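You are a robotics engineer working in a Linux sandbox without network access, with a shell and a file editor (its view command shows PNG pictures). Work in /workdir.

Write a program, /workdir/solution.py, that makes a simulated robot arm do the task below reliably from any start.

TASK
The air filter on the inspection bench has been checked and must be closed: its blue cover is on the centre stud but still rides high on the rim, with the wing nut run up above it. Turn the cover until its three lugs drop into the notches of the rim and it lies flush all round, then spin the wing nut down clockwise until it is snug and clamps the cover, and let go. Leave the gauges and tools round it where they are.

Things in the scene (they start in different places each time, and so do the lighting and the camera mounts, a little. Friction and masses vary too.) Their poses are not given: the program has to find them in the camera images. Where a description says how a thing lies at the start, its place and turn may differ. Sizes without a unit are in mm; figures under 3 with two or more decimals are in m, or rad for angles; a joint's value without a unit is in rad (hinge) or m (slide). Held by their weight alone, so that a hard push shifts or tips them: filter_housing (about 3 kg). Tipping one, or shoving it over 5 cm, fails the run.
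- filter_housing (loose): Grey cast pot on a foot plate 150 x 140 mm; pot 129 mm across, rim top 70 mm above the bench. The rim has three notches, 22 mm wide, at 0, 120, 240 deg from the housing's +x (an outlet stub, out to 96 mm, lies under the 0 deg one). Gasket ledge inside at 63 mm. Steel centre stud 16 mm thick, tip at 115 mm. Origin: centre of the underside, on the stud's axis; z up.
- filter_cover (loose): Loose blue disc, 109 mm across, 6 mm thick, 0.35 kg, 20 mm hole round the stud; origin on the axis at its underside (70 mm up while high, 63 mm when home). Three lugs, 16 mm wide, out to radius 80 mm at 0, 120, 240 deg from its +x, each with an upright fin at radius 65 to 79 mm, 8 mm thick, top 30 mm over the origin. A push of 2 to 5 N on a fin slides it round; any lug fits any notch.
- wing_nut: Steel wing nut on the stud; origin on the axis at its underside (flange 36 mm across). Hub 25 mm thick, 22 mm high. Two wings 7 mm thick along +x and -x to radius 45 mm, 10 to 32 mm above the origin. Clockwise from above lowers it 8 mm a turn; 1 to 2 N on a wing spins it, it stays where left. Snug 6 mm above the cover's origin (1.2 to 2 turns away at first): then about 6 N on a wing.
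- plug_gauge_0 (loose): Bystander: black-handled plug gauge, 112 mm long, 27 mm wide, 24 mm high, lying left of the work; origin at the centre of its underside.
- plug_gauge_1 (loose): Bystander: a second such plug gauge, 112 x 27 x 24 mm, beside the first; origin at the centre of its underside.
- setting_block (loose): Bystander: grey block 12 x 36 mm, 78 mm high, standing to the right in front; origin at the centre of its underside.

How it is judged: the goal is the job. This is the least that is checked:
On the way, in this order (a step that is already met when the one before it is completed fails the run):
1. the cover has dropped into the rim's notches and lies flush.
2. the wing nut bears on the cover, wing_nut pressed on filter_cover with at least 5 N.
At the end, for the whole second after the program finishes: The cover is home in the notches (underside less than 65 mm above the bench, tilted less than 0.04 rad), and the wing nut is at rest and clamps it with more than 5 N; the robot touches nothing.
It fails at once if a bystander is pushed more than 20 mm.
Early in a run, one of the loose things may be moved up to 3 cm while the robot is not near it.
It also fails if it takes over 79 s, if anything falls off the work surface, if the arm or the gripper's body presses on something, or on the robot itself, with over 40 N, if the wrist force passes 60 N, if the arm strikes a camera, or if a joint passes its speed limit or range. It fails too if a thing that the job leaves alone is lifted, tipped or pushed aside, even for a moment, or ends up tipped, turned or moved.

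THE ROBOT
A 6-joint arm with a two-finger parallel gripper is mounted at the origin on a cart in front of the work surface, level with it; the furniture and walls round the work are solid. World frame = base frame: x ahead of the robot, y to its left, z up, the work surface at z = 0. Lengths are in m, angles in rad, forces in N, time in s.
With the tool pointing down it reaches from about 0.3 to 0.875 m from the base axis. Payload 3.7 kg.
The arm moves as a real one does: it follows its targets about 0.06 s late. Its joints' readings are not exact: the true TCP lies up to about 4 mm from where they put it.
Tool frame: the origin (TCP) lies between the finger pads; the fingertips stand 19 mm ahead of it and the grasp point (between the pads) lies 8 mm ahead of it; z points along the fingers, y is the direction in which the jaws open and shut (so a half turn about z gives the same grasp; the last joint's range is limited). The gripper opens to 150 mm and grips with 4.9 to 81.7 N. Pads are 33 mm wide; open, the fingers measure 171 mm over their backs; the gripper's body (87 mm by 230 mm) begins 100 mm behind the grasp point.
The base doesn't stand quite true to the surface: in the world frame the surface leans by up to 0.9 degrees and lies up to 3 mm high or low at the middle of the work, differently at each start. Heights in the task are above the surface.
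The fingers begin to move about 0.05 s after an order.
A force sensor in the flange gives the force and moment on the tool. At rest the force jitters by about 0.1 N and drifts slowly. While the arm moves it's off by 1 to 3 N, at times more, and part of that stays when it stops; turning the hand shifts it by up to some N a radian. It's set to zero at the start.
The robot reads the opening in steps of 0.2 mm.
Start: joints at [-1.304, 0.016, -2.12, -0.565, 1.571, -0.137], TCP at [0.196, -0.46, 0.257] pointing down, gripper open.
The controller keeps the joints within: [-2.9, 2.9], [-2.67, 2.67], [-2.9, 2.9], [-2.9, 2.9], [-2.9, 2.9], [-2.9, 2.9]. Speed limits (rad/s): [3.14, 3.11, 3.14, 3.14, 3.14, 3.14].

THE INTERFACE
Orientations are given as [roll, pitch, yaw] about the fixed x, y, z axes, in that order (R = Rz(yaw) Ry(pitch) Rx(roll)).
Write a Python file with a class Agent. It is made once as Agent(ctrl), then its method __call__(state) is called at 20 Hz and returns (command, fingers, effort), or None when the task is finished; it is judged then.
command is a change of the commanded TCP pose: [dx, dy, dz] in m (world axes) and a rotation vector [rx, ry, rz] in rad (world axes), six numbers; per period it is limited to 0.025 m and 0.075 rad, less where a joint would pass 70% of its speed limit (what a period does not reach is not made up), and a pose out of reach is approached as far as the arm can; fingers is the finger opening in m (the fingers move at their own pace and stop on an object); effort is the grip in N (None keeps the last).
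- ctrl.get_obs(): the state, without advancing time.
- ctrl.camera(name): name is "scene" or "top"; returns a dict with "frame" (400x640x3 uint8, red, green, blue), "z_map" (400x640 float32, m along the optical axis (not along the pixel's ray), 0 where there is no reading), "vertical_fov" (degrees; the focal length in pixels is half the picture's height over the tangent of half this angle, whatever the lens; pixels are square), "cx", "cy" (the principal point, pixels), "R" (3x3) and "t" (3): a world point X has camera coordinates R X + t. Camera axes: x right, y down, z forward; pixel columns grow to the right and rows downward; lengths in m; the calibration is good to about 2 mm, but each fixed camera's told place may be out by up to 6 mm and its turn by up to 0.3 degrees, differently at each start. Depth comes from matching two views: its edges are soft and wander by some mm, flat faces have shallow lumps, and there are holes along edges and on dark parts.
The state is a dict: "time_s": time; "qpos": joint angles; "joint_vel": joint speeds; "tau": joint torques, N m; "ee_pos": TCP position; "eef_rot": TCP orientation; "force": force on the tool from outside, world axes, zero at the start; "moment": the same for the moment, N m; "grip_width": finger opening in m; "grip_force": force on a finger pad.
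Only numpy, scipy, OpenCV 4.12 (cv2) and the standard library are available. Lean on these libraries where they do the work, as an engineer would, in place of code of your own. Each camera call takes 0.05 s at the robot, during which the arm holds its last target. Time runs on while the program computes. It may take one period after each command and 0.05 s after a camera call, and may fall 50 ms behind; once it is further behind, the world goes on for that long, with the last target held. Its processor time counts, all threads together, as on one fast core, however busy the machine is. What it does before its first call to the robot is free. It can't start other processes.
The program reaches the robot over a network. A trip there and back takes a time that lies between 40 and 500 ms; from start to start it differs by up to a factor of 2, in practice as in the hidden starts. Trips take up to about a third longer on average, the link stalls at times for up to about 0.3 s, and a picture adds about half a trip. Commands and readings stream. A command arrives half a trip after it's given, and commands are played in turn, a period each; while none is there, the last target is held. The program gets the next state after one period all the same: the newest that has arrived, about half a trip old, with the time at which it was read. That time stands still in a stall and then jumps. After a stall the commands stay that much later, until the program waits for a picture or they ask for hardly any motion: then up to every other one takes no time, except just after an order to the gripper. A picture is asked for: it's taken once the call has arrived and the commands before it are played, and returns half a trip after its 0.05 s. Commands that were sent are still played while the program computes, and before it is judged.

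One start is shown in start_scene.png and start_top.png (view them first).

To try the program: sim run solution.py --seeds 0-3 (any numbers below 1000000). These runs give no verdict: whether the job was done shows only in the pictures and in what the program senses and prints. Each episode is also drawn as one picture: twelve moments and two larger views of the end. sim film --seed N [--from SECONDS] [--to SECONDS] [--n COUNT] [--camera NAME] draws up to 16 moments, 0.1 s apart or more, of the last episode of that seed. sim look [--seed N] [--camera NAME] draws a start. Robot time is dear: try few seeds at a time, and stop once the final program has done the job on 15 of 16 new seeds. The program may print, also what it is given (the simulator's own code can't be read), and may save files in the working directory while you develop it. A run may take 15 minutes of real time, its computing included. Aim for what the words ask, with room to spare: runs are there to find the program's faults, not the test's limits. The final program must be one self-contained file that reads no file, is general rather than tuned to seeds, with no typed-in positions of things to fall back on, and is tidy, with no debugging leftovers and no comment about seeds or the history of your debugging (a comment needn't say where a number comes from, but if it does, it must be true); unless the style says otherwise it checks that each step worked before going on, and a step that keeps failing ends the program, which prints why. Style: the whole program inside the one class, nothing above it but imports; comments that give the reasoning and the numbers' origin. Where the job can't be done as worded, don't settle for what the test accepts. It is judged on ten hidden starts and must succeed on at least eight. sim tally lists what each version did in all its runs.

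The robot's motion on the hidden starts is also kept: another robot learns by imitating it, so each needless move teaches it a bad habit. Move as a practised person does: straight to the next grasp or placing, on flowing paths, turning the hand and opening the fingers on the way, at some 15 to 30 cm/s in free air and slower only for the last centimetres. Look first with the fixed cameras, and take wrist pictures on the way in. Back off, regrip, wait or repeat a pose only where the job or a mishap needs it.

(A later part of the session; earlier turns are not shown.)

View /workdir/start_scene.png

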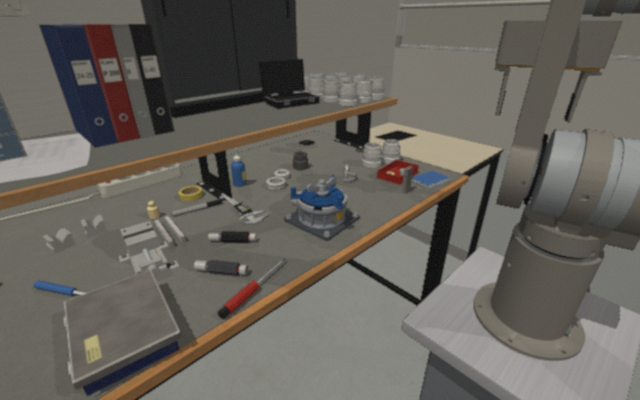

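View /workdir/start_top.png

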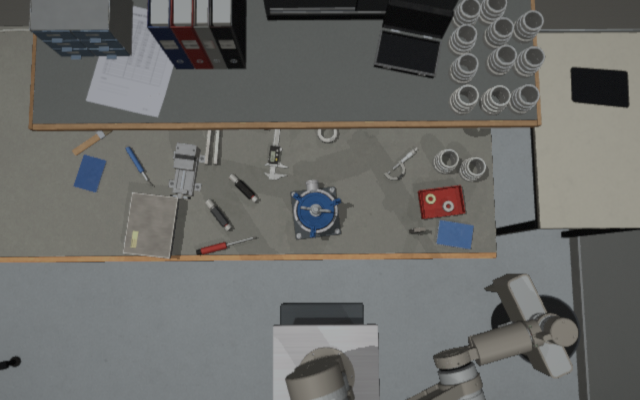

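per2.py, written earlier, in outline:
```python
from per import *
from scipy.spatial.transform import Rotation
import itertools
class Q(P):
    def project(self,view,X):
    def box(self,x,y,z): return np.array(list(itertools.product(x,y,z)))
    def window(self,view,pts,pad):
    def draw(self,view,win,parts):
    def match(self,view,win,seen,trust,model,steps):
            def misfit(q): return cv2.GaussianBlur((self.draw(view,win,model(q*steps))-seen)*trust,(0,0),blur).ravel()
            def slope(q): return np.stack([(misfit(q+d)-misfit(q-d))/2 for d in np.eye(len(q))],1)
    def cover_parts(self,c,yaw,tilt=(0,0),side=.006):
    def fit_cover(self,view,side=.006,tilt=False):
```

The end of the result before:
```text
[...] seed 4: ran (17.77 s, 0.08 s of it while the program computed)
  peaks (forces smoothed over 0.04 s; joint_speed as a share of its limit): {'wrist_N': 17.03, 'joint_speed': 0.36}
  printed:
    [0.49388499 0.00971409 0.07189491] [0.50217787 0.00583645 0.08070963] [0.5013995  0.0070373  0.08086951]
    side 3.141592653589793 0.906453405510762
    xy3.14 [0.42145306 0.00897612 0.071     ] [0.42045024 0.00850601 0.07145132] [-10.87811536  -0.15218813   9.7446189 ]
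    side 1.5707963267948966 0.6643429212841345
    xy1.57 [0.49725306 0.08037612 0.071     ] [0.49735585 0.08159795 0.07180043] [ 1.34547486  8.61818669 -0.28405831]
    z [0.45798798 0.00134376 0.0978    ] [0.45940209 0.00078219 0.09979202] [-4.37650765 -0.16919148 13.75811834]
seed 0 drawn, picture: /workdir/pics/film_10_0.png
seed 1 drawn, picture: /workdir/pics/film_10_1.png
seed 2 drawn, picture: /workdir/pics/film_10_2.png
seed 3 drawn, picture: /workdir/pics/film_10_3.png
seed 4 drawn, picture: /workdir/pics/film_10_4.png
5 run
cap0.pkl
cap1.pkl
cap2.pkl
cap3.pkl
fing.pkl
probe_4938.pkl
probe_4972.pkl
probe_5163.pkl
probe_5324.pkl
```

```bash
cd /workdir; cat > an.py <<'E'
from per2 import *
import pickle,glob
class Z(Q):
    def finger(self,tip):
        return np.vstack([self.box((-.0163,.0163),(-.0105,.0105),(0,)),self.box((-.0163,.0163),(-.0125,.0125),(.075,))])+tip
    def fit_finger(self,view,tip,hole=.5):
        tip=tip.copy()
        for it in range(2):
            win=self.window(view,self.finger(tip),9)
            P=view['xyz'][win]-tip; ok=view['valid'][win]
            near=ok&(np.hypot(P[...,0],P[...,1])<.045)&(P[...,2]>-.014)
            seen=np.where(ok,near,hole).astype('f4')
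            rays=view['rays'][win]; to=tip-view['eye']; d=to[:2]/np.linalg.norm(to[:2])
            h=view['eye'][2]+rays[...,2]*(to[:2]@d)/(rays[...,:2]@d)-tip[2]
            trust=(h<.055).astype('f4')
            side=np.array([-d[1],d[0],0]); along=to/np.linalg.norm(to); up=np.cross(along,side)
            q,e=self.match(view,win,seen,trust,lambda q:[self.finger(tip+q[0]*side+q[1]*up)],[.001,.001])
            tip+=q[0]*side+q[1]*up
            core=ndimage.binary_erosion(self.draw(view,win,[self.finger(tip)])>.9)&near&(trust>0)
            r=rays[core]; half=np.array([.0163,.0113])
            t=((tip[:2]-view['eye'][:2]-np.sign(r[:,:2])*half)/r[:,:2]).max(1)
            dr=np.median((view['z_map'][win][core]-t)*np.linalg.norm(r,axis=1)); tip+=along*dr
        self.dbg=(seen,trust,self.draw(view,win,[self.finger(tip)]))
        return tip,e,core.sum()
    def pot(self,v,c,R=.0645):
        W=v['xyz'][v['valid']]; h=W[:,2]-c[2]; r=np.hypot(*(W-c)[:,:2].T); to=v['eye']-c
        an=np.arctan2(*(W-c)[:,1::-1].T)-np.arctan2(to[1],to[0])
        Q=W[(h<-.02)&(h>-.055)&(abs(r-.063)<.012)&(np.cos(an)>.5)]
        return optimize.least_squares(lambda q:np.hypot(*(Q[:,:2]-q).T)-R,c[:2],loss='cauchy',f_scale=.002).x
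if __name__=='__main__':
  p=Z(); rows=[]; r2=[]
  np.set_printoptions(precision=1,suppress=True)
  for f in sorted(glob.glob('data/probe*')):
    D=pickle.load(open(f,'rb')); L=D['log']; gt=np.zeros(3)
    for tag in sorted({l['tag'] for l in L}-{''}):
        S=[l for l in L if l['tag']==tag]; f0=S[0]['force']
        ax={'z':2,'xy3.14':0}.get(tag,1)
        F=np.array([abs(l['force']-f0)[ax] for l in S]); X=np.array([l['ee_pos'][ax] for l in S]); i=np.argmax(F>2)
        print(tag,F[i-3:],(X[i-3:]-X[i])*1e3)
        gt[ax]=X[i]+{'z':-.019,'xy3.14':.0645+.0163,'xy1.57':-.0645-.0108,'xy-1.57':.0645+.0108}[tag]
    print(f,'GT',gt*1e3,'top-GT',(D['c']-gt)*1e3)
    for k in '12':
        v=p.prep(D['scene'+k]); c,y,e,_=p.fit_cover(v); tip0=D['st'+k]['ee_pos']-[0,0,.019]
        tip,e,n=p.fit_finger(v,tip0); off=tip-tip0
        print('  off',off*1e3,'err',(c-off-gt)*1e3,'pot err',(p.pot(v,c)-off[:2]-gt[:2])*1e3,round(e,2),n,'lag',(D['st'+k]['ee_pos']-D['p'+k])*1e3)
        s,tr,m=p.dbg; rows.append(cv2.resize((np.dstack([tr*.4,s,m])*255).astype('u1'),(240,400),interpolation=cv2.INTER_NEAREST))
        v=p.prep(D['top'+k]); g=np.arange(-.15,.15,.0005); X,Y=np.meshgrid(g[180:420],g)
        W=tip0+np.stack([X,Y,0*X+.21],-1)
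        r2.append(np.stack([p.sample(v,v['frame'][...,i].astype('f4'),W) for i in(2,1,0)],-1).astype('u1'))
        print('  body top',np.median(p.sample(v,v['xyz'][...,2],W[120:170,100:140]))*1e3-tip0[2]*1e3)
  cv2.imwrite('o.png',np.vstack([np.hstack(rows),np.hstack(r2)]))
E
python an.py
```

View /workdir/o.png

```text
xy1.57 [0.1 0.3 0.2 2.1 3.3 5.2 6.8 7.5 8.5] [ 1.2  0.8  0.4  0.  -0.1 -0.2 -0.2 -0.3 -0.3]
xy3.14 [ 0.7  0.7  1.5  7.2 10.6 13.1 12.2] [-0.9 -0.5 -0.1  0.   0.   0.1  0.2]
z [ 0.4  0.5  1.6  4.9  8.1  9.8 12.4] [ 1.4  0.4  0.1  0.  -0.  -0.1 -0.1]
data/probe_4938.pkl GT [500.8   6.6  80.9] top-GT [-6.9  3.1 -9. ]
  off [-1.   4.6  0.2] err [ 1.5 -4.2 -0.2] pot err [ 4.1 -6.1] 0.17 256 lag [-0.  -0.3  0.7]
  body top 217.80169883786957
  off [-0.1  3.3  0.2] err [ 1.4 -2.9 -0.1] pot err [ 2.7 -4.3] 0.23 258 lag [-0.7 -1.3  0.1]
  body top 218.1564917852874
xy1.57 [0.2 0.2 0.2 2.6 4.2 5.5 7.2 7.3] [ 1.1  0.7  0.3  0.  -0.  -0.  -0.1 -0.1]
xy3.14 [ 0.   0.   1.4  4.1  8.1 10.3  9.9] [-0.9 -0.5 -0.1  0.   0.1  0.2  0.1]
z [ 0.4  0.4  0.3  5.3  7.8 10.1 12.1] [ 1.   0.6  0.1  0.  -0.  -0.1 -0.1]
data/probe_4972.pkl GT [498.5  11.3  75.2] top-GT [-1.3 -4.2 -1. ]
  off [ 4.3  2.5 -1.8] err [ 1.1 -2.6 -0.8] pot err [ 4.8 -5.5] 0.2 241 lag [-0.1  0.2  0.2]
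  body top 224.41703761565043
  off [ 4.9  3.1 -0.5] err [ 0.2 -3.2 -2.3] pot err [ 3.8 -6.5] 0.22 254 lag [-0.7 -1.1 -0.9]
  body top 224.83468655042594
xy-1.57 [0.3 0.5 0.7 2.8 4.1 6.2 7.6 8.6] [-0.9 -0.5 -0.1  0.   0.1  0.1  0.1  0.2]
xy3.14 [ 0.2  0.1  0.7  4.3  8.4 12.4 13.6] [-0.9 -0.5 -0.1  0.   0.1  0.2  0.2]
z [ 0.2  0.2  0.6  8.   9.2 12.  13.6] [ 1.   0.7  0.2  0.  -0.  -0.  -0.1]
data/probe_5163.pkl GT [511.6   3.6  76.8] top-GT [ 4.8  4.  -2.6]
  off [ 0.   4.7 -9.3] err [ 1.4 -2.2 -0. ] pot err [ 4.  -3.4] 0.18 234 lag [-0.1  0.2  0.3]
  body top 226.37667309315742
  off [-1.2  5.1 -7.5] err [ 1.8 -1.5 -1.5] pot err [ 3.3 -4.3] 0.18 270 lag [-0.6  0.8  0.1]
  body top 224.41710901151353
xy-1.57 [0.9 0.8 1.  2.3 3.8 5.  6.7 7.1] [-1.1 -0.7 -0.3  0.   0.1  0.2  0.3  0.3]
xy3.14 [ 0.9  0.8  0.5  3.4  7.7 11.7 10.4  9.3] [-1.1 -0.7 -0.3  0.   0.1  0.1  0.3  0.6]
z [ 0.8  0.5  0.6  5.9  6.8  9.4 10.3] [ 1.   0.6  0.2  0.  -0.  -0.1 -0.1]
data/probe_5324.pkl GT [537.4  88.3  77.5] top-GT [-4.9 10.1 -7.7]
  off [ 1.9  2.  -2.5] err [ 5.5 -4.  -6.1] pot err [ 5.9 -3.4] 0.17 271 lag [-0.2 -0.1  0.6]
  body top 217.96607871652566
  off [ 2.2  2.7 -5.7] err [ 4.9 -4.  -2.3] pot err [ 6.6 -4.2] 0.17 319 lag [-0.7  0.4 -0.3]
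  body top 220.71873419435897
```

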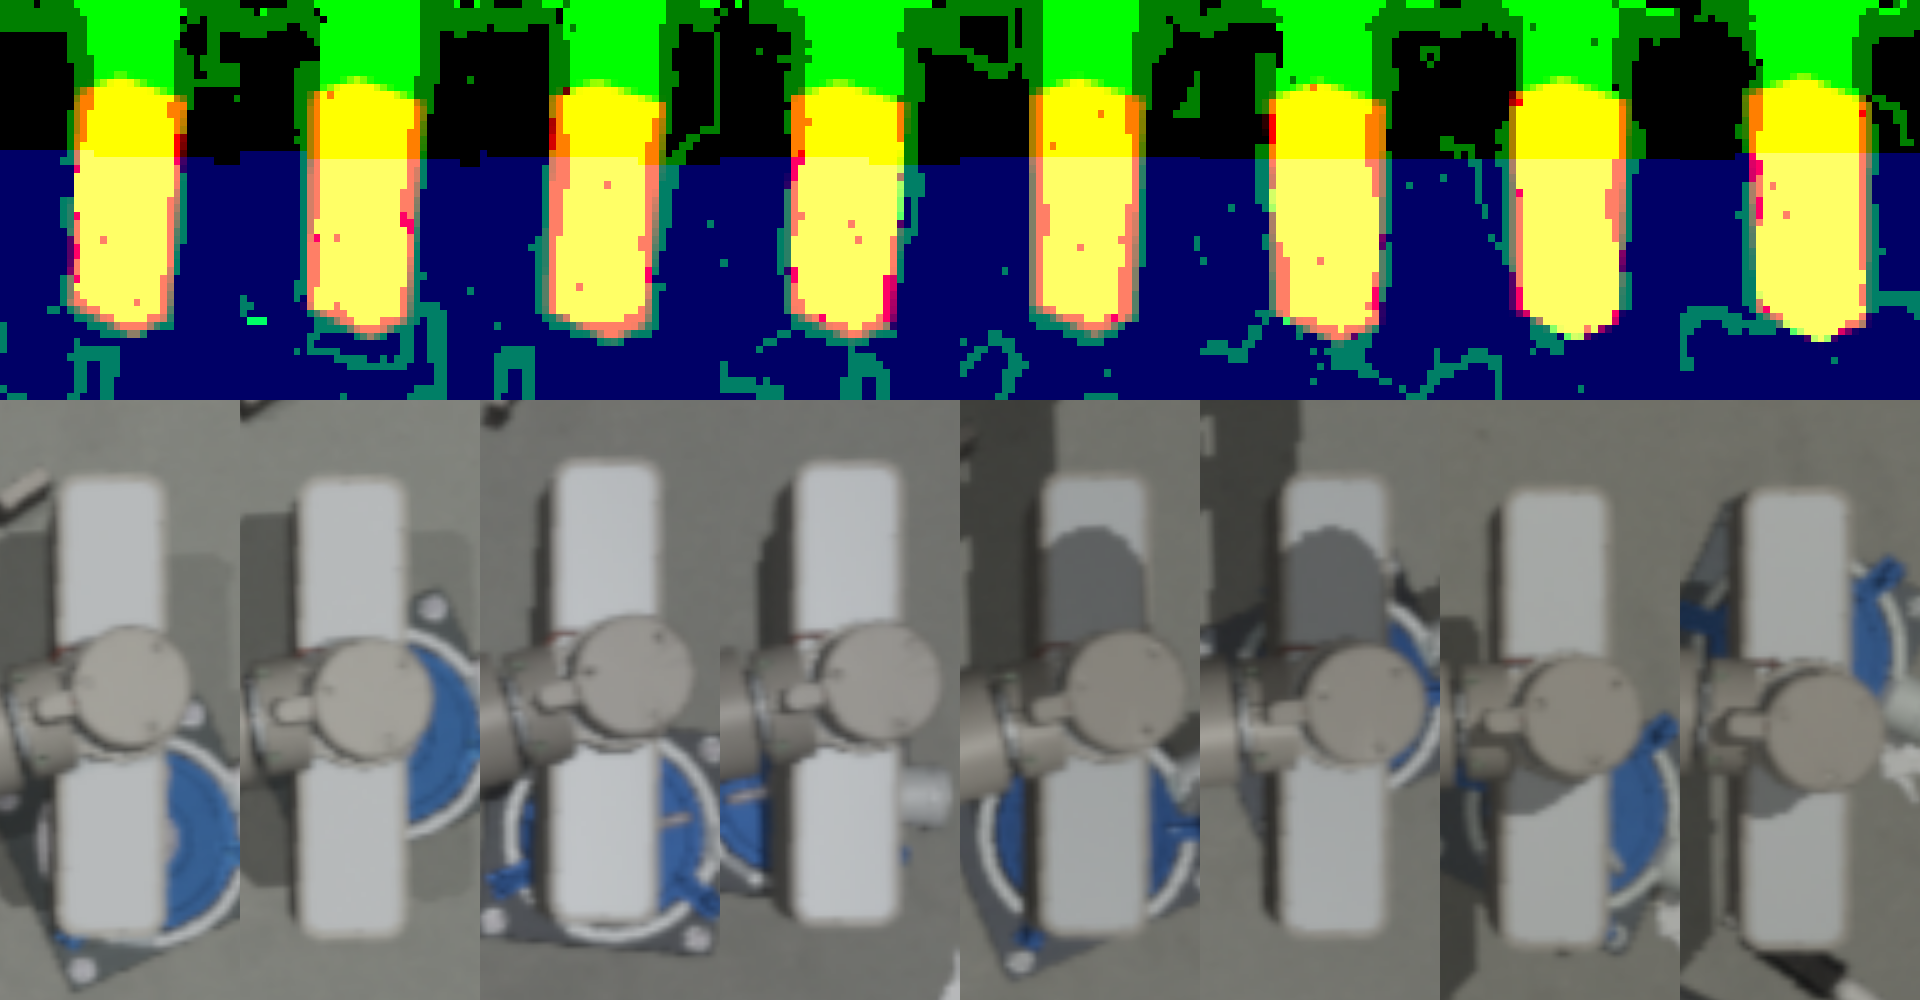

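```bash
cd /workdir; cat > an2.py <<'E'
from an import *
class Y(Z):
    def body(self,tip,w=.029,l=.115,r=.01):
        a=np.linspace(0,2*np.pi,16,endpoint=False)+np.pi/16
        xy=np.c_[np.sign(np.cos(a))*(w-r)+r*np.cos(a),np.sign(np.sin(a))*(l-r)+r*np.sin(a)]
        return np.vstack([np.c_[xy,np.full(16,z)] for z in(.125,.227)])+tip
    def fit_body(self,v,tip):
        tip=tip.copy()
        for it in range(2):
            win=self.window(v,self.body(tip),9); h=v['xyz'][win][...,2]-tip[2]; ok=v['valid'][win]
            seen=np.where(ok,h>.1,.5).astype('f4')
            trust=self.draw(v,win,[tip+self.box((-.055,.055),(s*.07,s*.14),(.227,)) for s in(-1,1)])
            q,e=self.match(v,win,seen,trust,lambda q:[self.body(tip+[*q,0])],[.001,.001]); tip[:2]+=q
            core=(self.draw(v,win,[tip+self.box((-.018,.018),(s*.06,s*.104),(.227,)) for s in(-1,1)])>.5)&ok
            tip[2]+=np.median(h[core])-.227
        return tip,e
    def edges(self,v,tip):
        d=np.arange(-.008,.008,.0002); out=[]
        for n,pts in (((1,0),[(.029,y) for y in np.r_[-.1:-.06:.004,.06:.1:.004]]),((-1,0),[(-.029,y) for y in np.r_[-.1:-.06:.004,.06:.1:.004]]),((0,1),[(x,.115) for x in np.r_[-.018:.019:.003]]),((0,-1),[(x,-.115) for x in np.r_[-.018:.019:.003]])):
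            X=tip+np.c_[pts,np.full(len(pts),.227)][:,None]+d[:,None]*np.r_[n,0]
            g=ndimage.gaussian_filter1d(self.sample(v,v['grey'],X),5,axis=1,order=1)
            out.append(np.median(d[g.argmin(1)]))
        return np.array(out)
p=Y(); np.set_printoptions(precision=1,suppress=True)
GT=[[500.8,6.6,80.9],[498.5,11.3,75.2],[511.6,3.6,76.8],[537.4,88.3,77.5]]
for f,gt in zip(sorted(glob.glob('data/probe*')),GT):
    D=pickle.load(open(f,'rb')); gt=np.array(gt)/1e3
    for k in '12':
        v=p.prep(D['top'+k]); tip0=D['st'+k]['ee_pos']-[0,0,.019]
        tip,e=p.fit_body(v,tip0); off=tip-tip0; E=p.edges(v,tip); o2=off+[(E[0]-E[1])/2,(E[2]-E[3])/2,0]
        print('off',off*1e3,'err',(D['c']-off-gt)*1e3,round(e,2),'edges',E*1e3,'err2',(D['c']-o2-gt)*1e3)
E
python an2.py
```

```text
off [-2.5  1.8 -8.9] err [-4.4  1.3 -0.1] 0.16 edges [-4.8  0.2  4.2 -2.2] err2 [-1.9 -1.9 -0.1]
off [ -2.4   4.5 -10.3] err [-4.5 -1.4  1.3] 0.18 edges [-4.8 -0.  -1.   0.4] err2 [-2.1 -0.7  1.3]
off [ 1.8 -5.  -1.3] err [-3.1  0.8  0.3] 0.13 edges [-5.3 -0.8 -0.  -5. ] err2 [-0.8 -1.7  0.3]
off [ 3.2 -2.5 -3. ] err [-4.5 -1.7  2. ] 0.17 edges [-5.4 -0.5 -0.4 -0.2] err2 [-2.  -1.6  2. ]
off [ 5.4  2.6 -1.9] err [-0.6  1.4 -0.7] 0.15 edges [-1.8 -2.3 -0.6 -4. ] err2 [-0.9 -0.3 -0.7]
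off [ 7.5  2.3 -2.8] err [-2.7  1.7  0.2] 0.18 edges [-5.8  0.4 -3.6 -3.8] err2 [0.4 1.6 0.2]
off [-3.4 10.7 -6. ] err [-1.6 -0.6 -1.7] 0.19 edges [-4.4 -1.7 -5.4 -1. ] err2 [-0.2  1.6 -1.7]
off [-0.7  8.8 -5.8] err [-4.3  1.3 -1.9] 0.13 edges [-6.  -0.1 -0.4 -3.8] err2 [-1.4 -0.4 -1.9]
```

```bash
cd /workdir; cat > solution.py <<'E'
import itertools

import cv2
import numpy as np
from scipy import ndimage, optimize
from scipy.spatial.transform import Rotation


class Agent:
    """Closes the air filter, using the shut fingers as one pushing finger.

    The finger pushes a fin round until the lugs drop, hops over to a wing and
    stirs the nut down. Stirring needs no regrip, so the hand keeps one yaw
    throughout: turning it would shift the force reading by some N a radian.
    Places on the filter are polar: azimuth, radius and height about `centre`,
    the point of the stud's axis level with the top of the cover riding high.
    """

    class Failure(Exception):
        """A step did not work; the text says why."""

    PERIOD = 0.05
    THIRD = 2 * np.pi / 3

    # Sizes from the task (m). Blades are (inner radius, outer radius, half thickness).
    COVER_TOP = 0.076
    DROP = 0.007
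    PITCH = 0.008
    FIN = (0.065, 0.079, 0.004)
    WING = (0.0125, 0.045, 0.0035)
    TIP_AHEAD = 0.019
    FINGER_HALF = (0.0165, 0.0105)

    # The light top face of the gripper's body, measured in top pictures.
    BODY_TOP = 0.227
    BODY_HALF = (0.0265, 0.1135)

    # The finger's half diagonal is 20 mm. At 72 mm it is mid-fin and 7 mm clear
    # of the wings; at 38 mm it is 6 mm clear of both the hub and the fins.
    FIN_RADIUS = 0.072
    STIR_RADIUS = 0.038
    # The wings stand at most 41 mm over the cover, so this height clears everything.
    CLEAR = 0.053

    ACCELERATION = 0.5
    FREE_SPEED = 0.28

    def __init__(self, ctrl):
        self.ctrl = ctrl
        self.steps = self.run()

    def __call__(self, state):
        self.state = state
        return next(self.steps, None)

    # ------------------------------------------------------------------ the job

    def run(self):
        self.tip = self.state["ee_pos"] - [0, 0, self.TIP_AHEAD]
        self.centre = None
        try:
            yield from self.approach()
            self.survey()
            yield from self.seat_cover()
            yield from self.tighten_nut()
            print("Done: the cover is home and the wing nut is snug.")
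        except self.Failure as why:
            print("Gave up:", why)

    def approach(self):
        view = self.look("top")
        centre, _ = self.find_cover(view)
        # Stop short of the filter, where the top camera sees both it and the hand.
        beside = centre + [-0.125, -0.085, 0]
        height = self.COVER_TOP + self.CLEAR + 0.015
        share = (view["eye"][2] - height - self.BODY_TOP) / (view["eye"][2] - centre[2])
        goal = view["eye"] + (beside - view["eye"]) * share
        goal[2] = height
        # Yaw 0 lays the long body along the shelf behind the work, clear of its edge.
        turn = Rotation.from_euler("x", np.pi) * Rotation.from_euler("xyz", self.state["eef_rot"]).inv()
        yield from self.follow([(goal, self.FREE_SPEED)], turn=turn.as_rotvec())
        yield self.command(self.tip)

    def survey(self):
        top, side = self.look("top"), self.look("scene")
        centre, self.lug = self.find_cover(top)
        self.notch = self.find_stub(top, centre)
        self.wing = self.find_wings(top, centre)
        self.centre = centre - (self.find_hand(top) - self.tip)
        self.seen_high, _ = self.find_cover(side)
        self.nut_gap = self.find_nut_gap(side, self.seen_high)
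        print('survey', centre, self.centre, np.degrees([self.lug, self.notch, self.wing]), self.seen_high, self.nut_gap)

    def seat_cover(self):
        for _ in range(3):
            yield from self.push_fin()
            if self.cover_is_home():
                return
        raise self.Failure("the cover would not drop flush into the notches")

    def push_fin(self):
        turn = self.wrap(self.notch - self.lug, self.THIRD)
        way = np.sign(turn)
        near = np.radians(200)
        fin = near + self.wrap(self.lug + turn / 2 - near, self.THIRD) - turn / 2
        r = self.FIN_RADIUS
        touch = self.finger_azimuth(fin, way, r, self.FIN)
        home = self.finger_azimuth(fin + turn, way, r, self.FIN)
        start = touch - way * 0.011 / r
        slow = home - way * 0.007 / r
        end = home + way * 0.012 / r
        self.tare()
        self.tag = 'fin'
        yield from self.follow(
            [(self.at(start, r, self.CLEAR - 0.008), 0.2), (self.at(start, r, 0.011), 0.1)]
            + self.arc(start, slow, r, 0.011, 0.011, 0.06), exit_speed=0.012)
        self.tag = 'finslow'
        stopped = yield from self.follow(self.arc(slow, end, r, 0.011, 0.005, 0.012),
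                                         until=lambda: way * self.torque() > 0.55)
        here = self.azimuth(self.tip)
        print('push', np.degrees([turn, fin]), stopped, (self.wrap(here - home) * way * r * 1e3))
        back = here - way * 0.010 / r
        low = self.tip[2] - self.centre[2]
        wing = back + self.wrap(self.wing - back + 0.8, np.pi) - 0.8
        self.stir_touch = self.finger_azimuth(wing, -1, self.STIR_RADIUS, self.WING)
        self.stir_start = self.stir_touch + 0.010 / self.STIR_RADIUS
        self.wing = wing
        self.tag = 'hop'
        yield from self.follow([(self.at(back, r, low), 0.05), (self.at(back, r, self.CLEAR), 0.15),
                                (self.at(self.stir_start, self.STIR_RADIUS, self.CLEAR), 0.15)])

    def cover_is_home(self):
        side = self.look("scene")
        c, lug = self.find_cover(side)
        print('home', (c - self.seen_high) * 1e3, np.degrees(self.wrap(lug - self.notch, self.THIRD)), self.find_nut_gap(side, self.seen_high))
        self.lug = lug
        return c[2] - self.seen_high[2] < -0.004

    def tighten_nut(self):
        r = self.STIR_RADIUS
        fast = self.finger_azimuth(self.wing - 2 * np.pi * 1.1, -1, r, self.WING)
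        end = self.finger_azimuth(self.wing - 2 * np.pi * 2.2, -1, r, self.WING)
        self.tare()
        self.tag = 'stir'
        yield from self.follow([(self.at(self.stir_start, r, 0.021), 0.1)]
                               + self.arc(self.stir_start, fast, r, 0.021, 0.012, 0.11), exit_speed=0.02)
        self.tag = 'stirslow'
        stopped = yield from self.follow(self.arc(fast, end, r, 0.012, 0.007, 0.02), until=lambda: -self.torque() > 0.30)
        for _ in range(8):
            yield self.command(self.tip)
        self.tag = 'leave'
        back = self.azimuth(self.tip) + 0.008 / r
        low = self.tip[2] - self.centre[2]
        yield from self.follow([(self.at(back, r, low), 0.05), (self.at(back, r, self.CLEAR + 0.02), 0.2)])
        print('nut', stopped, self.find_nut_gap(self.look('scene'), self.seen_high))

    # ----------------------------------------------------------------- geometry

    @staticmethod
    def wrap(angle, period=2 * np.pi):
        return (angle + period / 2) % period - period / 2

    @staticmethod
    def polar(centre, azimuth, radius, height):
        a, r, h = np.broadcast_arrays(azimuth, radius, height)
        return centre + np.stack([r * np.cos(a), r * np.sin(a), h], -1)

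    @staticmethod
    def box(xs, ys, zs):
        return np.array(list(itertools.product(xs, ys, zs)))

    def at(self, azimuth, radius, height):
        return self.polar(self.centre, azimuth, radius, height)

    def azimuth(self, point):
        return np.arctan2(point[1] - self.centre[1], point[0] - self.centre[0])

    def lead(self, azimuth, way, radius, blade):
        """Angle by which a blade runs ahead of the finger that pushes it."""
        inner, outer, half = blade
        s, one = np.linspace(-1, 1, 40), np.ones(40)
        outline = np.r_[s, s, one, -one] * self.FINGER_HALF[0] + 1j * np.r_[one, -one, s, s] * self.FINGER_HALF[1]
        p = radius + outline * np.exp(-1j * azimuth)
        p = p[(abs(p) > inner) & (abs(p) < outer)]
        return np.max(way * np.angle(p) + np.arcsin(half / abs(p)))

    def finger_azimuth(self, angle, way, radius, blade):
        """Where the finger is when it has pushed a blade to the given angle."""
        return optimize.brentq(lambda a: a + way * self.lead(a, way, radius, blade) - angle,
                               angle - 1.5, angle + 1.5, xtol=1e-3)

    # ------------------------------------------------------------ motion, force

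    def command(self, tip, turn=(0, 0, 0)):
        step, self.tip = tip - self.tip, tip
        return np.r_[step, turn], 0.0, 30.0

    def arc(self, start, end, radius, height_start, height_end, speed):
        n = int(abs(end - start) / 0.05) + 2
        points = self.at(np.linspace(start, end, n), radius, np.linspace(height_start, height_end, n))
        return [(p, speed) for p in points[1:]]

    def follow(self, legs, turn=(0, 0, 0), until=None, exit_speed=0.0):
        points = np.array([self.tip] + [p for p, _ in legs])
        reach = np.r_[0, np.cumsum(np.linalg.norm(np.diff(points, axis=0), axis=1))]
        s, ds = np.linspace(0, reach[-1], int(reach[-1] / 0.0005) + 2, retstep=True)
        path = np.stack([np.interp(s, reach, x) for x in points.T], 1)
        pad = min(32, len(s) - 1)
        path = np.pad(path, ((pad, pad), (0, 0)), "reflect", reflect_type="odd")
        path = ndimage.gaussian_filter1d(path, pad / 4, axis=0)[pad:-pad]
        limit = np.array([v for _, v in legs])[np.clip(np.searchsorted(reach, s) - 1, 0, len(legs) - 1)]
        bend = np.linalg.norm(np.gradient(np.gradient(path, ds, axis=0), ds, axis=0), axis=1)
        limit = np.minimum(limit, np.sqrt(self.ACCELERATION / (bend + 1e-6))) ** 2
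        limit[0], limit[-1] = getattr(self, 'speed', 0) ** 2, exit_speed ** 2
        gain = 2 * self.ACCELERATION * s
        limit = np.minimum.accumulate(limit - gain) + gain
        limit = np.minimum.accumulate((limit + gain)[::-1])[::-1] - gain
        speed = np.sqrt(np.maximum(limit, 0))
        clock = np.r_[0, np.cumsum(2 * ds / (speed[1:] + speed[:-1]))]
        count = max(1, round(clock[-1] / self.PERIOD))
        done = 0.0
        self.speed = 0.0
        for t in np.linspace(0, clock[-1], count + 1)[1:]:
            while until:
                if until():
                    return True
                lag = np.linalg.norm(self.state["ee_pos"] - [0, 0, self.TIP_AHEAD] - self.tip)
                if lag < 0.003 + 0.25 * np.interp(t, clock, speed):
                    break
                yield self.command(self.tip)
            share = np.interp(t, clock, s) / s[-1]
            yield self.command(np.array([np.interp(t, clock, x) for x in path.T]), np.multiply(turn, share - done))
            done = share
        self.speed = exit_speed
        return False

    def tare(self):
        state = self.ctrl.get_obs()
        self.force_zero, self.moment_zero = state["force"], state["moment"]

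    def torque(self):
        """Torque that the finger puts on the work about the stud, anticlockwise."""
        arm = self.state["ee_pos"] - self.centre
        force = self.state["force"] - self.force_zero
        return -(np.cross(arm, force) + self.state["moment"] - self.moment_zero)[2]

    # ------------------------------------------------------------------- vision

    def look(self, name):
        view = dict(self.ctrl.camera(name))
        depth = view["z_map"]
        view["f"] = f = depth.shape[0] / 2 / np.tan(np.radians(view["vertical_fov"]) / 2)
        view["eye"] = -view["R"].T @ view["t"]
        v, u = np.indices(depth.shape, dtype=np.float32)
        local = cv2.merge([np.float32((u - view["cx"]) / f) * depth, np.float32((v - view["cy"]) / f) * depth, depth])
        view["xyz"] = cv2.transform(local, np.c_[view["R"].T, view["eye"]])
        view["valid"] = depth > 0
        red, green, blue = cv2.split(view["frame"].astype(np.float32))
        view["grey"] = (red + green + blue) / 3
        view["blue"] = (blue - red) / (blue + red + 10)
        return view

    @staticmethod
    def project(view, points):
        local = points @ view["R"].T + view["t"]
        return local[..., :2] / local[..., 2:] * view["f"] + [view["cx"], view["cy"]]

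    def sample(self, view, layer, points):
        uv = self.project(view, points)
        return ndimage.map_coordinates(layer, [uv[..., 1], uv[..., 0]], order=1, mode="nearest")

    @staticmethod
    def peak(score, folds, width):
        score = ndimage.gaussian_filter1d(score.reshape(folds, -1).mean(0), 2 * width, mode="wrap")
        return np.radians(score.argmax() / 2), score.max() - np.median(score)

    def draw(self, view, window, parts):
        fine = 5
        rows, cols = window
        size = np.array([cols.stop - cols.start, rows.stop - rows.start])
        image = np.zeros(size[::-1] * fine, np.uint8)
        for part in parts:
            uv = (self.project(view, part) - [cols.start, rows.start] + 0.5) * fine - 0.5
            cv2.fillConvexPoly(image, cv2.convexHull(np.round(uv * 16).astype(np.int32)), 255, shift=4)
        return cv2.resize(image, tuple(size), interpolation=cv2.INTER_AREA) / np.float32(255)

    def cover_parts(self, centre, lug):
        rim = np.radians(np.arange(0, 360, 10))[:, None]
        parts = [self.polar(0, rim, 0.0545, [0, -0.006]).reshape(-1, 3)]
        tab = self.box((0.05, 0.08), (-0.008, 0.008), (-0.006, 0))
        fin = self.box(self.FIN[:2], (-0.004, 0.004), (0, 0.024))
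        for turn in Rotation.from_euler("z", lug + self.THIRD * np.arange(3)[:, None]).as_matrix():
            parts += [tab @ turn.T, fin @ turn.T]
        return [centre + part for part in parts]

    def find_cover(self, view):
        height = view["xyz"][..., 2]
        mask = (view["blue"] > 0.2) & view["valid"] & (abs(height - self.COVER_TOP) < 0.022)
        _, labels = cv2.connectedComponents(cv2.dilate(mask.astype(np.uint8), np.ones((5, 5))))
        if mask.sum() < 150:
            raise self.Failure("the blue cover is not to be seen")
        points = view["xyz"][mask & (labels == np.bincount(labels[mask]).argmax())].astype(float)
        centre = np.median(points, 0)
        level = points[abs(points[:, 2] - centre[2]) < 0.004, :2]
        centre[:2] = cv2.minEnclosingCircle(level.astype(np.float32))[0]

        around = np.radians(np.arange(0, 360, 0.5))[:, None, None]
        fins = self.polar(centre, around, np.array([[0.067], [0.072], [0.077]]), [0, 0.007, 0.014, 0.02])
        lug, _ = self.peak(self.sample(view, view["blue"], fins).mean((1, 2)), 3, 2.5)

        uv = self.project(view, np.vstack(self.cover_parts(centre, lug))).astype(int)
        low, high = np.maximum(uv.min(0) - 6, 0), np.minimum(uv.max(0) + 7, height.shape[::-1])
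        window = np.s_[low[1]:high[1], low[0]:high[0]]
        blue = view["blue"][window]
        seen = np.clip(blue / (0.75 * np.median(blue[blue > 0.2])), 0, 1)
        unit = np.array([0.001, 0.001, 0.015])
        for blur in (2.0, 0.8):
            disc = points[np.hypot(*(points - centre)[:, :2].T) < 0.045]
            centre[2] = np.median(disc[:, 2])
            nut = self.polar(centre, around[::30, 0], [0.026, 0.05, 0.05], [-0.003, 0.017, 0.04]).reshape(-1, 3)
            trust = (1 - self.draw(view, window, [nut])) * (height[window] < centre[2] + 0.04)

            def misfit(q):
                dx, dy, turn = q * unit
                drawn = self.draw(view, window, self.cover_parts(centre + [dx, dy, 0], lug + turn))
                return cv2.GaussianBlur((drawn - seen) * trust, (0, 0), blur).ravel()

            fit = optimize.least_squares(
                misfit, np.zeros(3), lambda q: np.stack([misfit(q + d) - misfit(q - d) for d in np.eye(3)], 1) / 2,
                method="lm", x_scale=1.0, max_nfev=5)
            dx, dy, turn = fit.x * unit
            centre, lug = centre + [dx, dy, 0], lug + turn
        return centre, lug

    def find_stub(self, view, centre):
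        ring = self.polar(centre, np.radians(np.arange(0, 360, 0.5))[:, None], np.arange(0.080, 0.094, 0.002), -0.026)
        height = view["xyz"][..., 2] - (centre[2] - self.COVER_TOP)
        raised = np.where(view["valid"] & (height < 0.07) & (view["blue"] < 0.1), np.clip(height - 0.015, 0, 0.03), 0)
        angle, strength = self.peak(self.sample(view, raised, ring).mean(1), 1, 6)
        print('stub', strength)
        return angle

    def find_wings(self, view, centre):
        ring = self.polar(centre, np.radians(np.arange(0, 360, 0.5))[:, None], np.arange(0.022, 0.042, 0.002), 0.03)
        angle, strength = self.peak(-self.sample(view, view["blue"], ring).mean(1), 2, 4)
        print('wing', strength)
        return angle

    def find_nut_gap(self, view, centre):
        towards = view["eye"] - centre
        front = np.arctan2(towards[1], towards[0]) + np.radians(np.arange(-50, 51, 5))
        heights = np.arange(-0.012, 0.016, 0.0002)
        blue = self.sample(view, view["blue"], self.polar(centre, front[:, None], 0.018, heights))
        return np.median(heights[ndimage.gaussian_filter1d(blue, 5, axis=1, order=1).argmin(1)])

    def find_hand(self, view):
        expected = self.tip + [0, 0, self.BODY_TOP]
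        points = view["xyz"][view["valid"] & (abs(view["xyz"][..., 2] - expected[2]) < 0.025)] - expected
        points = points[(abs(points[:, 0]) < 0.055) & (abs(abs(points[:, 1]) - 0.105) < 0.035)]
        level = np.median(points[:, 2])
        points = points[abs(points[:, 2] - level) < 0.008]
        face = expected + [*np.percentile(points[:, :2], [2, 98], axis=0).mean(0), np.median(points[:, 2])]
        hx, hy = self.BODY_HALF
        shifts = np.arange(-0.006, 0.006, 0.0002)
        sides = self.box((-hx, hx), np.r_[-0.1:-0.06:0.004, 0.06:0.1:0.004], (0,))
        ends = self.box(np.r_[-0.018:0.019:0.003], (-hy, hy), (0,))
        for axis, edge in enumerate((sides, ends)):
            along = np.eye(3)[axis]
            out = 0.0015 * np.sign(edge) * along
            probes = face + edge + shifts[:, None, None] * along
            step = self.sample(view, view["grey"], probes - out) - self.sample(view, view["grey"], probes + out)
            face = face + shifts[ndimage.gaussian_filter1d(step.mean(1), 3).argmax()] * along
        return face - [0, 0, self.BODY_TOP]
E
cat > wrap.txt <<'E'


import pickle
_A=Agent
class _Rec:
    def __init__(s,c): s.c=c; s.pics=[]
    def get_obs(s): return s.c.get_obs()
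    def camera(s,n):
        p=s.c.camera(n); s.pics.append((n,p,s.a.tip.copy())); return p
class Agent(_A):
    def __init__(s,c):
        s.rec=_Rec(c); s.rec.a=s; s.log=[]; s.tag=''; super().__init__(s.rec)
    def __call__(s,st):
        r=super().__call__(st)
        s.log.append(dict(st,tip=s.tip.copy(),tag=s.tag,tq=s.torque() if hasattr(s,'force_zero') else 0))
        if r is None:
            k='%.4f'%s.rec.pics[0][1]['t'][0]; print('key',k)
            pickle.dump(dict(log=s.log,pics=s.rec.pics,**{n:v for n,v in vars(s).items() if isinstance(v,(float,np.ndarray))}),open(f'data/run_{k}.pkl','wb'))
        return r
E
cat > t_hand.py <<'E'
import pickle,glob,numpy as np,time
from solution import Agent
class C:
    def camera(s,n): return s.p
c=C(); a=Agent(c); np.set_printoptions(precision=1,suppress=True)
GT=[[500.8,6.6,80.9],[498.5,11.3,75.2],[511.6,3.6,76.8],[537.4,88.3,77.5]]
for f,gt in zip(sorted(glob.glob('data/probe*')),GT):
    D=pickle.load(open(f,'rb')); c.p=D['top0']; t=time.time(); v=a.look(''); cc,l=a.find_cover(v); print(time.time()-t,np.degrees([l,a.find_stub(v,cc),a.find_wings(v,cc)]))
    for k in '12':
        c.p=D['top'+k]; a.tip=D['st'+k]['ee_pos']-[0,0,.019]
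        print((cc-(a.find_hand(a.look(''))-a.tip))*1e3-gt)
E
OMP_NUM_THREADS=1 python t_hand.py && cat solution.py wrap.txt > dev.py && sim run dev.py --seeds 0-2
```

```text
stub 0.027246723056880754
wing 0.34336358
0.0364687442779541 [  8.2 335.  101. ]
[-1.8 -3.4  1.3]
[-2.3 -2.1  2.8]
stub 0.024343265016914403
wing 0.3406238
0.031571388244628906 [ 35.7   3.  167. ]
[-1.7  0.6  1.5]
[-2.5 -3.   3.5]
stub 0.02835505735920941
wing 0.3782652
0.032769203186035156 [118.7 337.5  82. ]
[-0.4  0.2  0.6]
[-0.1 -0.2  1.4]
stub 0.025863801775427395
wing 0.3473456
0.03166484832763672 [78.1 23.5 57.5]
[-0.9  1.9 -0.6]
[-1.  -0.2 -0.8]
seed 0: ran (21.98 s)
  peaks (forces smoothed over 0.04 s; joint_speed as a share of its limit): {'wrist_N': 9.34, 'joint_speed': 0.21}
  printed:
    stub 0.027304238756548155
    wing 0.3512622
    survey [ 0.59228658 -0.01070897  0.07485919] [ 0.58934738 -0.01105607  0.07850745] [ 51.54197762 329.5          6.        ] [ 0.59119295 -0.01925094  0.07448478] 0.0010000000000000338
    push [ 37.95802238 171.54197762] True 10.757766370247566
    home [ 6.11695407 -8.34348507 -8.67406279] 5.21345668915607 -0.005199999999999982
    nut True 0.005200000000000045
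    Done: the cover is home and the wing nut is snug.
    key 0.0557
seed 1: ran (22.02 s)
  peaks (forces smoothed over 0.04 s; joint_speed as a share of its limit): {'wrist_N': 15.07, 'joint_speed': 0.25}
  printed:
    stub 0.025074037774853307
    wing 0.34650266
    survey [0.53225011 0.09824163 0.07125396] [0.53681973 0.08864227 0.07591085] [77.9803352 24.5       57.5      ] [0.54337722 0.08581092 0.06922643] 0.0024000000000000375
    push [-53.4803352 197.9803352] False 11.999999999999957
    home [ 4.88380542  1.38840669 -6.80872612] -2.284323620342731 -0.005399999999999983
    nut True -0.010399999999999996
    Done: the cover is home and the wing nut is snug.
    key 0.0494
seed 2: ran (23.69 s)
  peaks (forces smoothed over 0.04 s; joint_speed as a share of its limit): {'wrist_N': 10.69, 'joint_speed': 0.24}
  printed:
    stub 0.02754832529304825
    wing 0.37789273
    survey [0.51619439 0.00758464 0.07471817] [0.51037308 0.00673931 0.07757235] [118.48966503 338.          82.        ] [0.51085888 0.00734372 0.06838452] 0.00340000000000004
    push [-20.48966503 238.48966503] True 11.330205512208542
    home [ 1.54360422 -2.99111843 -7.2420612 ] -5.005911733108893 -0.006599999999999986
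    nut True -0.0037999999999999787
    Done: the cover is home and the wing nut is snug.
    key 0.0598
seed 0 drawn, picture: /workdir/pics/film_13_0.png
seed 1 drawn, picture: /workdir/pics/film_13_1.png
seed 2 drawn, picture: /workdir/pics/film_13_2.png
3 run
```

```bash
cd /workdir; cat > pl.py <<'E'
import pickle,sys,numpy as np,cv2
from solution import Agent
rows=[];ims=[]
for k in sys.argv[1:]:
    D=pickle.load(open(f'data/run_{k}.pkl','rb')); L=D['log']; c=D['centre']
    t=np.array([l['time_s'] for l in L]); im=np.full((330,1400,3),255,'u1')
    X=lambda t_:(t_/t[-1]*1390).astype(int)
    for y in np.arange(-10,21,5): cv2.line(im,(0,int(220-y*10)),(1400,int(220-y*10)),(210,)*3 if y else (0,0,0))
    for s in range(int(t[-1])+1): cv2.putText(im,str(s),(int(s/t[-1]*1390),325),0,.4,(0,0,0))
    F=np.array([l['force'] for l in L]); tag=[l['tag'] for l in L]
    for i in range(1,len(L)):
        if tag[i]!=tag[i-1]:
            cv2.line(im,(X(t)[i],0),(X(t)[i],330),(150,150,150)); cv2.putText(im,tag[i],(X(t)[i],12),0,.4,(0,0,0))
            if tag[i] in('fin','stir'): F[i:]-=F[i].copy()
    P=np.array([l['ee_pos'] for l in L])-c; az=np.unwrap(np.arctan2(P[:,1],P[:,0]))
    fr=F[:,0]*np.cos(az)+F[:,1]*np.sin(az)
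    for y,col in ((np.array([abs(l['tq']) for l in L])*25,(0,0,255)),(fr,(0,160,0)),(F[:,2],(255,0,0))):
        cv2.polylines(im,[np.c_[X(t),220-y*10].astype('i4')],False,col)
    rows.append(im)
    a=Agent(None); i=[j for j in range(len(L)) if tag[j].startswith('stir')]
    if i:
        e=az[i[-1]]; w=e-a.lead(e,-1,.038,a.WING); s0=az[i[0]]; 
        tot=(D['stir_start']-s0+e-a.lead(e,-1,.038,a.WING)-D['wing'])/2/np.pi
        print(k,'turns',round(-tot,2),'gap turns',round((D['nut_gap']+.007)/.008,2),'snug vs housing',np.degrees(w-D['notch'])%180)
    row=[]
    for n,p,tip in D['pics'][1:]:
        f=200/np.tan(np.radians(p['vertical_fov'])/2); C=p['R']@c+p['t']; u,v=(C[:2]/C[2]*f+[p['cx'],p['cy']]).astype(int)
        row.append(cv2.resize(p['frame'][v-44:v+44,u-44:u+44,::-1],(440,440),interpolation=cv2.INTER_CUBIC))
    row=(row+[row[0]*0]*4)[:4]; ims.append(np.hstack(row))
cv2.imwrite('o.png',np.vstack(rows)); cv2.imwrite('o2.png',np.vstack(ims))
E
python pl.py 0.0557 0.0494 0.0598
```

View /workdir/o.png

View /workdir/o2.png

View /workdir/pics/film_13_0.png

```text
0.0557 turns 1.79 gap turns 1.0 snug vs housing 109.88334498014774
0.0494 turns 1.76 gap turns 1.18 snug vs housing 126.14060494203432
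0.0598 turns 1.91 gap turns 1.3 snug vs housing 130.88670749192602
```

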